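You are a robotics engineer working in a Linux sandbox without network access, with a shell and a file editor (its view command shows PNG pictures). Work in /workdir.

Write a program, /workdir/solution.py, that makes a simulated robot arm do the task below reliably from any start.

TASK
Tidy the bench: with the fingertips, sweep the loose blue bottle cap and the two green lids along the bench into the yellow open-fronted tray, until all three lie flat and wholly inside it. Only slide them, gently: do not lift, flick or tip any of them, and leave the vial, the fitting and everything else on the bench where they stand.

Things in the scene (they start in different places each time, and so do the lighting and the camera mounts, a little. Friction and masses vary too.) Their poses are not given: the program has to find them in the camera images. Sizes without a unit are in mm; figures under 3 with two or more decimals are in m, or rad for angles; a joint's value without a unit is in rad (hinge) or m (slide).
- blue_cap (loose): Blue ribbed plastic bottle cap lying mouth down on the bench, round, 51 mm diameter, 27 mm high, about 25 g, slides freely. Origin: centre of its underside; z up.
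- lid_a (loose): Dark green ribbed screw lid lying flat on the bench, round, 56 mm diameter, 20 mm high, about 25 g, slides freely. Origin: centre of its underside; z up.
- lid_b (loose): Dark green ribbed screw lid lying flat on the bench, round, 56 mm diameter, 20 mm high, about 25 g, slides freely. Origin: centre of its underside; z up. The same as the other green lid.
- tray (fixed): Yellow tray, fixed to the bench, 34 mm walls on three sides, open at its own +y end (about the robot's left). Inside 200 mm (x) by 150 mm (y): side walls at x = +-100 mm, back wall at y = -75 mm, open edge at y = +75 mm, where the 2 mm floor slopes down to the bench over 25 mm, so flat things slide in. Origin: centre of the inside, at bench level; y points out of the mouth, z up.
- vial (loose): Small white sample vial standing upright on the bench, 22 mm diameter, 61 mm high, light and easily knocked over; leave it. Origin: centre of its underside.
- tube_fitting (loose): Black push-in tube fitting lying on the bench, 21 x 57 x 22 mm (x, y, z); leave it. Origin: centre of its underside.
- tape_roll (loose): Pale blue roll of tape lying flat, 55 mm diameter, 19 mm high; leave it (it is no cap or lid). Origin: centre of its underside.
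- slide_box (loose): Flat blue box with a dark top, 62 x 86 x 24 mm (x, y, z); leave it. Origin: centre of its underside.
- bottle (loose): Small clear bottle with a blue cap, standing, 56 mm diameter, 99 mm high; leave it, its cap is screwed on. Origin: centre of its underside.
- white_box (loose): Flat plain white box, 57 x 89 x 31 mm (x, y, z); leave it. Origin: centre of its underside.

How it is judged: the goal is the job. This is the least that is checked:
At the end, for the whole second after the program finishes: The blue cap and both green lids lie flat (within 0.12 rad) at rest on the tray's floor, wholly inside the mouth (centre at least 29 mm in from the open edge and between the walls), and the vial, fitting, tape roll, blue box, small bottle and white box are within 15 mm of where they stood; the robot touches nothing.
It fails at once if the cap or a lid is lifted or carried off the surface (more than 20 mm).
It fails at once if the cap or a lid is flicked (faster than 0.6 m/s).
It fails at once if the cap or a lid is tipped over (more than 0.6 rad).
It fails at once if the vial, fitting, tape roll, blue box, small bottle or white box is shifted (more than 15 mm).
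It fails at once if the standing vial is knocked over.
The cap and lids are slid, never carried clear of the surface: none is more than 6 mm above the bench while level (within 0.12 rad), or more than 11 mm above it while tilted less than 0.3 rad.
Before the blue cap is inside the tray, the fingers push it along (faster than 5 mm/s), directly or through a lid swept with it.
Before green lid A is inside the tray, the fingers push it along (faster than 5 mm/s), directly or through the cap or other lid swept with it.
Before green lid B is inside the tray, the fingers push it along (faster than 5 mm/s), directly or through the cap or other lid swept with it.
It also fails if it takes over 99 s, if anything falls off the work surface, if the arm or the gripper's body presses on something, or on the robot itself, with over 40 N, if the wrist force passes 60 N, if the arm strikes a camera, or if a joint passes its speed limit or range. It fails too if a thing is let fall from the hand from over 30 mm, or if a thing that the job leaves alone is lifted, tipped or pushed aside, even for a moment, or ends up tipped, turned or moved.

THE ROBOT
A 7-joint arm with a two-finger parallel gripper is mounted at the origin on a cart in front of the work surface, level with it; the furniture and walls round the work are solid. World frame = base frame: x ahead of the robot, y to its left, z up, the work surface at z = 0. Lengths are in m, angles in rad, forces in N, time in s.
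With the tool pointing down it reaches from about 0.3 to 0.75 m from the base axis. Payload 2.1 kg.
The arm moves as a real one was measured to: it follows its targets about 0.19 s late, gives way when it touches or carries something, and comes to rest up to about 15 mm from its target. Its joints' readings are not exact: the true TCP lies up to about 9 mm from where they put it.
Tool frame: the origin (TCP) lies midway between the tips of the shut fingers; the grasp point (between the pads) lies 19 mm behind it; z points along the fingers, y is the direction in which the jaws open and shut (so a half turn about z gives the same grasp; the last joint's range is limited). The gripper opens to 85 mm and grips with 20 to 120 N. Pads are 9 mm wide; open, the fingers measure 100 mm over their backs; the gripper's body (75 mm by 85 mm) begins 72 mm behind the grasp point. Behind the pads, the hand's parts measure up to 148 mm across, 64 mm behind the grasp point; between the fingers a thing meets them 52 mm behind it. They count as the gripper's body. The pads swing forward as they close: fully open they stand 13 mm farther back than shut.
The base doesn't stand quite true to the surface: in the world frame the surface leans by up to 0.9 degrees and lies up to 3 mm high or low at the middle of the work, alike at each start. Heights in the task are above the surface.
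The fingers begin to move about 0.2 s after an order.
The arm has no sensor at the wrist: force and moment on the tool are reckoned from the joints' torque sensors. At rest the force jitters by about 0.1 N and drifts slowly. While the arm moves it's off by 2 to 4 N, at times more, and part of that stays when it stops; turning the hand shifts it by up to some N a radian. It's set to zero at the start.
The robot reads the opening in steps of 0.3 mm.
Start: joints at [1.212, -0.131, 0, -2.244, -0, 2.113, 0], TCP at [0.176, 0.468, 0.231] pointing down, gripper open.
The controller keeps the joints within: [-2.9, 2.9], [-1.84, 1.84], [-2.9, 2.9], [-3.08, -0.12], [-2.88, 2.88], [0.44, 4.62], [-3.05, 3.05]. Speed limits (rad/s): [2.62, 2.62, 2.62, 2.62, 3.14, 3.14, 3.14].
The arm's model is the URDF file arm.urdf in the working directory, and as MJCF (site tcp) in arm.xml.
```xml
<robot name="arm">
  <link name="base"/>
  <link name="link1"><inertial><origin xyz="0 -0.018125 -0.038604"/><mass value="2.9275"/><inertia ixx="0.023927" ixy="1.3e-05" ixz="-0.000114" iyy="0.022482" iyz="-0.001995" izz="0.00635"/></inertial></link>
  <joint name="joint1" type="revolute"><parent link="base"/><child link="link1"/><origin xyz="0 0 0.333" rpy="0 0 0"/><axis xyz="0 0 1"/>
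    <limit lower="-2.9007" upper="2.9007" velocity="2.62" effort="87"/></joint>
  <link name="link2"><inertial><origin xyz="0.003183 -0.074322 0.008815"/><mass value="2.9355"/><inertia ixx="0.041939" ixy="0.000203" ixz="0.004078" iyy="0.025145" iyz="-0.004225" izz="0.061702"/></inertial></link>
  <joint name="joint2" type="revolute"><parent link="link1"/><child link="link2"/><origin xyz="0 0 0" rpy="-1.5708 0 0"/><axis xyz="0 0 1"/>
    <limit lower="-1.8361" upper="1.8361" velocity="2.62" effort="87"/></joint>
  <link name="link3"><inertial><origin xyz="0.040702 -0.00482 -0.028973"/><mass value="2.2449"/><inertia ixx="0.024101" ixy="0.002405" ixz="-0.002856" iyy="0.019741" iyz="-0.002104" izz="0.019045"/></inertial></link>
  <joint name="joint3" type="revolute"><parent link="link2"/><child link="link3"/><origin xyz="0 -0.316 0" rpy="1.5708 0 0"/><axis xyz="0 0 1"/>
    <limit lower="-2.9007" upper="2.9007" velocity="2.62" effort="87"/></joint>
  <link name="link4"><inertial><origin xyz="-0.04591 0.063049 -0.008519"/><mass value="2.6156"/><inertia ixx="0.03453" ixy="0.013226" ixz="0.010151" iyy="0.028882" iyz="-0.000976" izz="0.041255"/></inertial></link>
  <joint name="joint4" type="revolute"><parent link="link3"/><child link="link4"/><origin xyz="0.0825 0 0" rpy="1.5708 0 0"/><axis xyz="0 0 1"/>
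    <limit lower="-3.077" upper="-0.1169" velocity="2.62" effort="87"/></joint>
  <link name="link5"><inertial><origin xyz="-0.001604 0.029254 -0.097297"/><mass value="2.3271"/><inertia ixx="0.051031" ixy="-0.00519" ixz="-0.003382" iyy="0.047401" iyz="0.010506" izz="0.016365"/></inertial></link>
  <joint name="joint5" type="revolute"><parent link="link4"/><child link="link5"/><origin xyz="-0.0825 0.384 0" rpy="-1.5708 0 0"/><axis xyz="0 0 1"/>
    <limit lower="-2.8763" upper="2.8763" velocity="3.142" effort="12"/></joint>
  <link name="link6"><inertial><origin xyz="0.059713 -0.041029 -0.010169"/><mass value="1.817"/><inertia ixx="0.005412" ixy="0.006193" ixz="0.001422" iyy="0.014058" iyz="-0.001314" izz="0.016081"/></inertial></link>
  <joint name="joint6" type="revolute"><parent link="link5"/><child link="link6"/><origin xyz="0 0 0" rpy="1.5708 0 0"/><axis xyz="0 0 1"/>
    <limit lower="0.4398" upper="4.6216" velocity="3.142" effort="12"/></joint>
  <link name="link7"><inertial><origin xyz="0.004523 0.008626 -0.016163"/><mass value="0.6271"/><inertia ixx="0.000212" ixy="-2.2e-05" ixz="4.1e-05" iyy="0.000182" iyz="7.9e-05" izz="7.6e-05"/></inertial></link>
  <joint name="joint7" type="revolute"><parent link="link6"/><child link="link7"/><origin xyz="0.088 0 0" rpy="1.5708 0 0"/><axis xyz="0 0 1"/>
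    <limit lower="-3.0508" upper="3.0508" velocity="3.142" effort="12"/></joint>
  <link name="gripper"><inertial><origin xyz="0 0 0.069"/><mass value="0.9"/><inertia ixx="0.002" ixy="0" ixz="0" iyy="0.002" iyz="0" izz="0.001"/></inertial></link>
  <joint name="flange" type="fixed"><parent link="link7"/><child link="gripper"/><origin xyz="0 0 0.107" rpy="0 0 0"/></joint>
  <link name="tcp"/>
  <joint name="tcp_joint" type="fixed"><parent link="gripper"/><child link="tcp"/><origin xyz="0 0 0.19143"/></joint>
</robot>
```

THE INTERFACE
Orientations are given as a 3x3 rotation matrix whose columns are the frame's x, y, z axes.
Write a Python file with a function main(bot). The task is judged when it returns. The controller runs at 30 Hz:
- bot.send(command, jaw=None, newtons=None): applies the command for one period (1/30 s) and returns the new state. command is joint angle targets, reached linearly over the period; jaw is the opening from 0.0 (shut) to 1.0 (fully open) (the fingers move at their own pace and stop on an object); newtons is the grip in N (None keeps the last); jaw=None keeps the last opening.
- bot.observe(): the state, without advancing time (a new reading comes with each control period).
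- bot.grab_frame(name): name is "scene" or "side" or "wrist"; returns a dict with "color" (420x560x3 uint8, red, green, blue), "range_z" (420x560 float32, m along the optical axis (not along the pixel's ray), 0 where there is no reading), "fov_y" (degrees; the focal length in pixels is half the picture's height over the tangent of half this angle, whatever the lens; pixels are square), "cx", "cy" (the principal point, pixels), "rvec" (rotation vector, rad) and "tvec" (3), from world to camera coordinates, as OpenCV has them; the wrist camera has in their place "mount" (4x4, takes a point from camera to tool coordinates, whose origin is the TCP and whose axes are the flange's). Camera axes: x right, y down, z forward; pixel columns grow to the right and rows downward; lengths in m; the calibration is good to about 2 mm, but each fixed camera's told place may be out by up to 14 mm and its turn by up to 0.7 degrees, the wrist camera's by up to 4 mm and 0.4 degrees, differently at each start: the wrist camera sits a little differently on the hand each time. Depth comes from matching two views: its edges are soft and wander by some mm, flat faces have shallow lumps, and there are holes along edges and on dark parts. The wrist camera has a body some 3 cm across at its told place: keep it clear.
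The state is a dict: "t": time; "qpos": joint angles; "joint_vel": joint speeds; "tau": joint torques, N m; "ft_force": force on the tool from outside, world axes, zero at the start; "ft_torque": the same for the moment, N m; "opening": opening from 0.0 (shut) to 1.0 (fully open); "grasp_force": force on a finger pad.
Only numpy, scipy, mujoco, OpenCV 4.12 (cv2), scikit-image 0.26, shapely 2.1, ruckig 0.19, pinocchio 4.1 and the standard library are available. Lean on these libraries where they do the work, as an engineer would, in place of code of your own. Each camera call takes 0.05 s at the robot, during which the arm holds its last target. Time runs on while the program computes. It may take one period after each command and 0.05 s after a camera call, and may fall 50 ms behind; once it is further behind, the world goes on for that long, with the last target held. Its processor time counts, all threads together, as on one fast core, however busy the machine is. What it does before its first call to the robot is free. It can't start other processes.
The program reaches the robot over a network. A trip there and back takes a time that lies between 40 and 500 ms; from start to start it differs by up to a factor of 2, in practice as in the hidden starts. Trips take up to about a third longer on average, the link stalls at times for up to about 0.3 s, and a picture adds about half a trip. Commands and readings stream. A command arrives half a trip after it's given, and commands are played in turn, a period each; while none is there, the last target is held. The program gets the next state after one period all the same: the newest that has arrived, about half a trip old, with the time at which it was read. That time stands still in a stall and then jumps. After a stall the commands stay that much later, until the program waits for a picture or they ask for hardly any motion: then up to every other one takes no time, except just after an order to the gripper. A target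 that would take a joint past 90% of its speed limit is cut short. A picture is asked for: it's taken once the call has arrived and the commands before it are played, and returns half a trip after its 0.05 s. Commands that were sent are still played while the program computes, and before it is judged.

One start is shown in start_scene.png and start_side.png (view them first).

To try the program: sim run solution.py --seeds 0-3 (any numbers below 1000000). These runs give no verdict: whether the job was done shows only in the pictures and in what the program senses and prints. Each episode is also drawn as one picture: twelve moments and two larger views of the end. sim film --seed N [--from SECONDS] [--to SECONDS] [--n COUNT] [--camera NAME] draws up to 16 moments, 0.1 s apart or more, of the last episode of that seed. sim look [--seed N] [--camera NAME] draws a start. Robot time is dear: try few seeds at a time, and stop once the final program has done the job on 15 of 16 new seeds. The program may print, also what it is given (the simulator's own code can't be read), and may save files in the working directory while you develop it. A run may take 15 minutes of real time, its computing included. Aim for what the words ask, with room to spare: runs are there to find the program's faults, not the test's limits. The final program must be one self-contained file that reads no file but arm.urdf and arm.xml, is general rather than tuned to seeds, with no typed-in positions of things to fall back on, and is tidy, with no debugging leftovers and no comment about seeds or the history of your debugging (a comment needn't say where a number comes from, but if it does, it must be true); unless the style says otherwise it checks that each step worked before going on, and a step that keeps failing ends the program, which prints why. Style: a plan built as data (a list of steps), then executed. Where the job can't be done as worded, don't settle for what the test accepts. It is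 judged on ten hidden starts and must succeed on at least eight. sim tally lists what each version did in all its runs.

View /workdir/start_scene.png

View /workdir/start_side.png

```bash
cd /workdir; ls -la; cat arm.xml; sim --help; nproc; python -V
```

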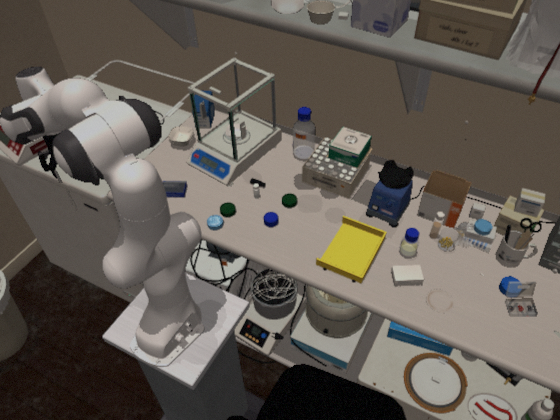

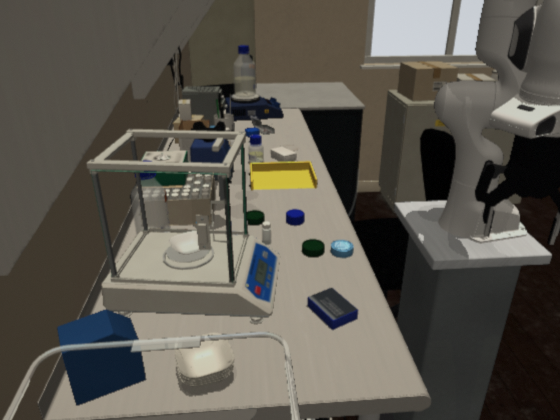

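```text
total 668
drwxr-xr-x  3 agent agent   4096 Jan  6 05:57 .
drwxr-xr-x 23 root  root    4096 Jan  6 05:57 ..
-rw-r--r--  1 agent agent   3549 Jan  1  1970 arm.urdf
-rw-r--r--  1 agent agent   2519 Jan  1  1970 arm.xml
drwxr-xr-x  2 agent agent   4096 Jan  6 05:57 pics
-rw-r--r--  1 agent agent 384298 Jan  1  1970 start_scene.png
-rw-r--r--  1 agent agent 274958 Jan  1  1970 start_side.png
<mujoco model="arm">
  <compiler angle="radian" eulerseq="XYZ"/>
  <worldbody>
    <body name="link1" pos="0 0 0.333" euler="0 0 0">
      <joint name="joint1" axis="0 0 1" range="-2.9007 2.9007" armature="0.17"/>
      <inertial pos="0 -0.018125 -0.038604" mass="2.9275" fullinertia="0.023927 0.022482 0.00635 1.3e-05 -0.000114 -0.001995"/>
      <body name="link2" pos="0 0 0" euler="-1.5708 0 0">
        <joint name="joint2" axis="0 0 1" range="-1.8361 1.8361" armature="0.142"/>
        <inertial pos="0.003183 -0.074322 0.008815" mass="2.9355" fullinertia="0.041939 0.025145 0.061702 0.000203 0.004078 -0.004225"/>
        <body name="link3" pos="0 -0.316 0" euler="1.5708 0 0">
          <joint name="joint3" axis="0 0 1" range="-2.9007 2.9007" armature="0.112"/>
          <inertial pos="0.040702 -0.00482 -0.028973" mass="2.2449" fullinertia="0.024101 0.019741 0.019045 0.002405 -0.002856 -0.002104"/>
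          <body name="link4" pos="0.0825 0 0" euler="1.5708 0 0">
            <joint name="joint4" axis="0 0 1" range="-3.077 -0.1169" armature="0.115"/>
            <inertial pos="-0.04591 0.063049 -0.008519" mass="2.6156" fullinertia="0.03453 0.028882 0.041255 0.013226 0.010151 -0.000976"/>
            <body name="link5" pos="-0.0825 0.384 0" euler="-1.5708 0 0">
              <joint name="joint5" axis="0 0 1" range="-2.8763 2.8763" armature="0.0456"/>
              <inertial pos="-0.001604 0.029254 -0.097297" mass="2.3271" fullinertia="0.051031 0.047401 0.016365 -0.00519 -0.003382 0.010506"/>
              <body name="link6" pos="0 0 0" euler="1.5708 0 0">
                <joint name="joint6" axis="0 0 1" range="0.4398 4.6216" armature="0.0421"/>
                <inertial pos="0.059713 -0.041029 -0.010169" mass="1.817" fullinertia="0.005412 0.014058 0.016081 0.006193 0.001422 -0.001314"/>
                <body name="link7" pos="0.088 0 0" euler="1.5708 0 0">
                  <joint name="joint7" axis="0 0 1" range="-3.0508 3.0508" armature="0.0293"/>
                  <inertial pos="0.004523 0.008626 -0.016163" mass="0.6271" fullinertia="0.000212 0.000182 7.6e-05 -2.2e-05 4.1e-05 7.9e-05"/>
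                  <body name="gripper" pos="0 0 0.107" euler="0 0 0">
                    <inertial pos="0 0 0.069" mass="0.9" diaginertia="0.002 0.002 0.001"/>
                    <site name="tcp" pos="0 0 0.19143"/>
                  </body>
                </body>
              </body>
            </body>
          </body>
        </body>
      </body>
    </body>
  </worldbody>
</mujoco>usage: sim [-h] {run,look,film,tally} ...

positional arguments:
  {run,look,film,tally}

options:
  -h, --help            show this help message and exit
4
Python 3.13.15
```

```bash
cd /workdir; sim run --help; sim look --help; sim film --help; for s in 1 2 3 4 5 6; do sim look --seed $s; done; sim look --seed 1 --camera wrist; ls pics
```

```text
usage: sim run [-h] [--seeds SEEDS] [--film] program

positional arguments:
  program

options:
  -h, --help     show this help message and exit
  --seeds SEEDS
  --film
usage: sim look [-h] [--seed SEED] [--camera CAMERA]

options:
  -h, --help       show this help message and exit
  --seed SEED
  --camera CAMERA
usage: sim film [-h] [--seed SEED] [--from START] [--to STOP] [--n N]
                [--camera CAMERA]

options:
  -h, --help       show this help message and exit
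  --seed SEED
  --from START
  --to STOP
  --n N
  --camera CAMERA
picture: /workdir/pics/look_1.png
picture: /workdir/pics/look_2.png
picture: /workdir/pics/look_3.png
picture: /workdir/pics/look_4.png
picture: /workdir/pics/look_5.png
picture: /workdir/pics/look_6.png
picture: /workdir/pics/look_7.png
look_1.png
look_2.png
look_3.png
look_4.png
look_5.png
look_6.png
look_7.png
```

```bash
cd /workdir; python -c "
import cv2,numpy as np
I=[cv2.imread(f'pics/look_{i}.png') for i in range(1,8)]
print([i.shape for i in I])
cv2.imwrite('m.png',np.vstack([np.hstack(I[0:3]),np.hstack(I[3:6])]))"
```

View /workdir/m.png

View /workdir/pics/look_7.png

```text
[(420, 560, 3), (420, 560, 3), (420, 560, 3), (420, 560, 3), (420, 560, 3), (420, 560, 3), (420, 560, 3)]
```

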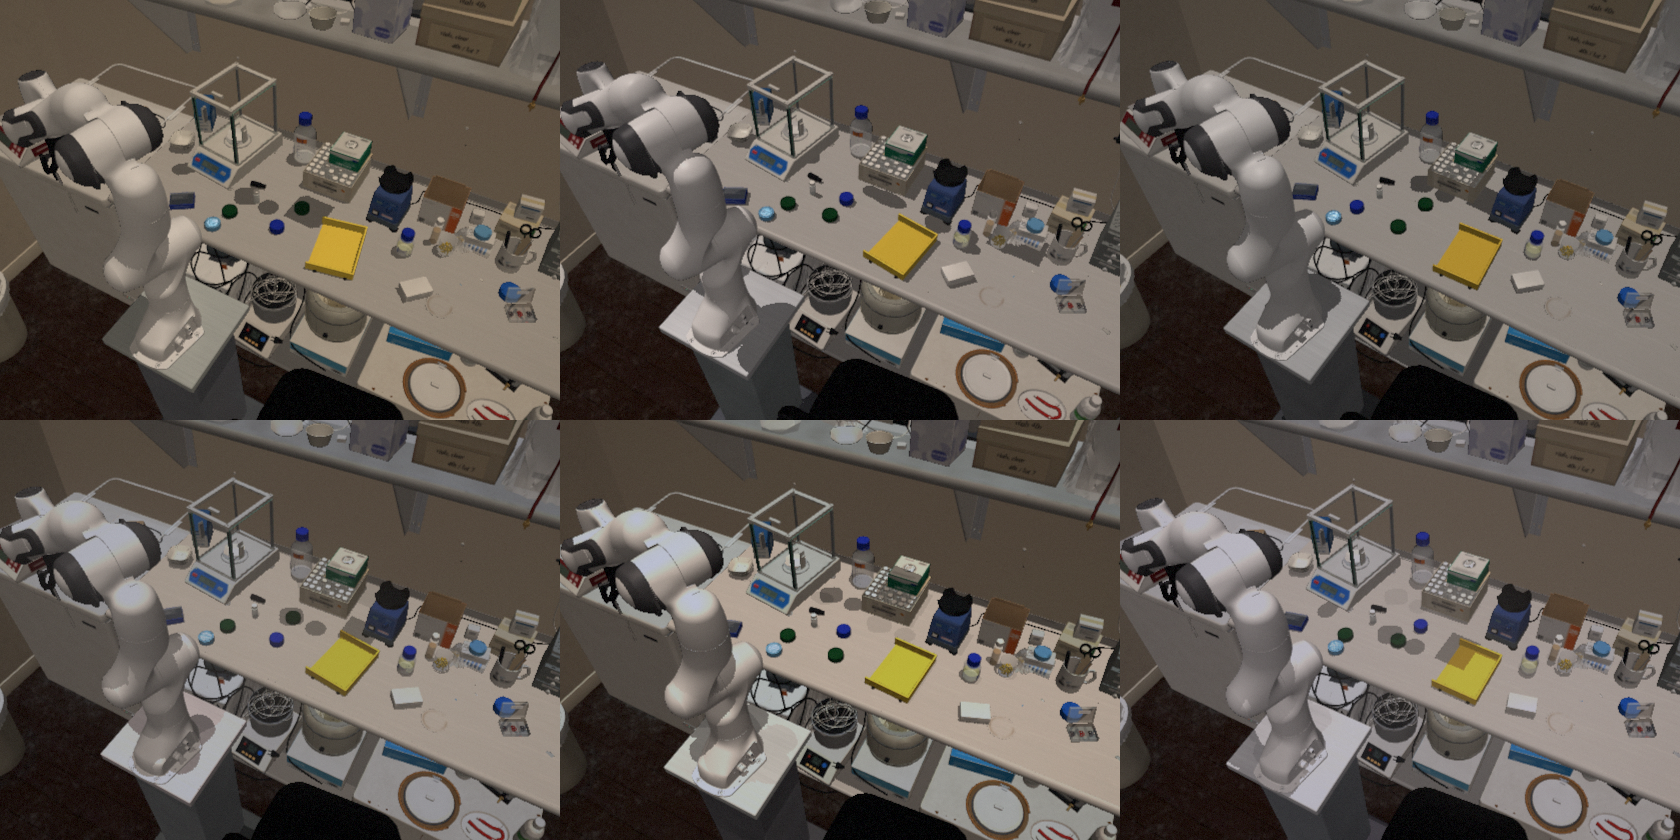

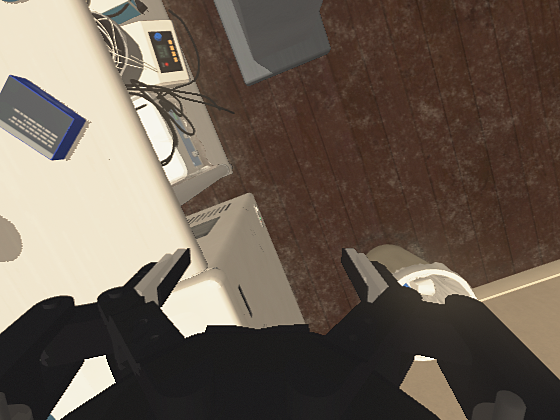

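```bash
cd /workdir; mkdir -p dev; cat > dev/probe0.py <<'E'
import pickle,numpy as np
def main(bot):
    s=bot.observe(); print(s)
    F={n:bot.grab_frame(n) for n in('scene','side','wrist')}
    for n,f in F.items(): print(n,{k:v for k,v in f.items() if k not in('color','range_z')})
    print(bot.observe()['t'])
    pickle.dump((s,F),open('/workdir/dev/p0.pkl','wb'))
E
sim run dev/probe0.py --seeds 0; ls dev pics
```

```text
seed 0: ran (1.95 s)
  peaks (forces smoothed over 0.04 s; joint_speed as a share of its limit): {'wrist_N': 0.04, 'joint_speed': 0.0}
  printed:
    {'t': 0.0, 'qpos': array([ 1.21199648e+00, -1.31757687e-01,  6.61367661e-06, -2.24335531e+00,
            1.17357624e-07,  2.11257615e+00,  6.43414257e-06]), 'joint_vel': array([-8.43897324e-04, -4.46429726e-04, -9.22254636e-04, -2.76535201e-04,
            2.50135332e-04,  1.51740343e-03,  7.23199531e-06]), 'tau': array([ -0.26219479, -26.15708443,  -0.37720882,  23.01717799,
             0.67772244,   2.33698855,   0.05463022]), 'ft_force': array([0., 0., 0.]), 'ft_torque': array([-0.00404878, -0.0026189 , -0.00609   ]), 'grasp_force': 0.0, 'opening': 1.0010772833723653}
    scene {'fov_y': 45.0275219624742, 'cx': 290.2220459478625, 'cy': 215.1544744464016, 'rvec': array([ 2.08960133, -1.30264052,  0.45452836]), 'tvec': array([-0.33313551,  0.29780542,  1.52590459])}
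    side {'fov_y': 48.903608572981526, 'cx': 284.24766208633184, 'cy': 205.1235270891593, 'rvec': array([ 0.08792751,  2.62825387, -1.64929485]), 'tvec': array([0.49151231, 0.06972095, 1.25293792])}
    wrist {'fov_y': 70.31203562251264, 'cx': 275.2469866715049, 'cy': 204.57263939847627, 'mount': array([[-1.79125968e-03,  9.72422333e-01,  2.33220063e-01,
            -6.47928447e-02],
           [-9.99998182e-01, -1.58930131e-03, -1.05387301e-03,
            -3.88939849e-03],
           [-6.54152698e-04, -2.33221526e-01,  9.72423412e-01,
            -1.70053327e-01],
           [ 0.00000000e+00,  0.00000000e+00,  0.00000000e+00,
             1.00000000e+00]])}
    0.6
1 run
dev:
p0.pkl
probe0.py

pics:
look_1.png
look_2.png
look_3.png
look_4.png
look_5.png
look_6.png
look_7.png
```

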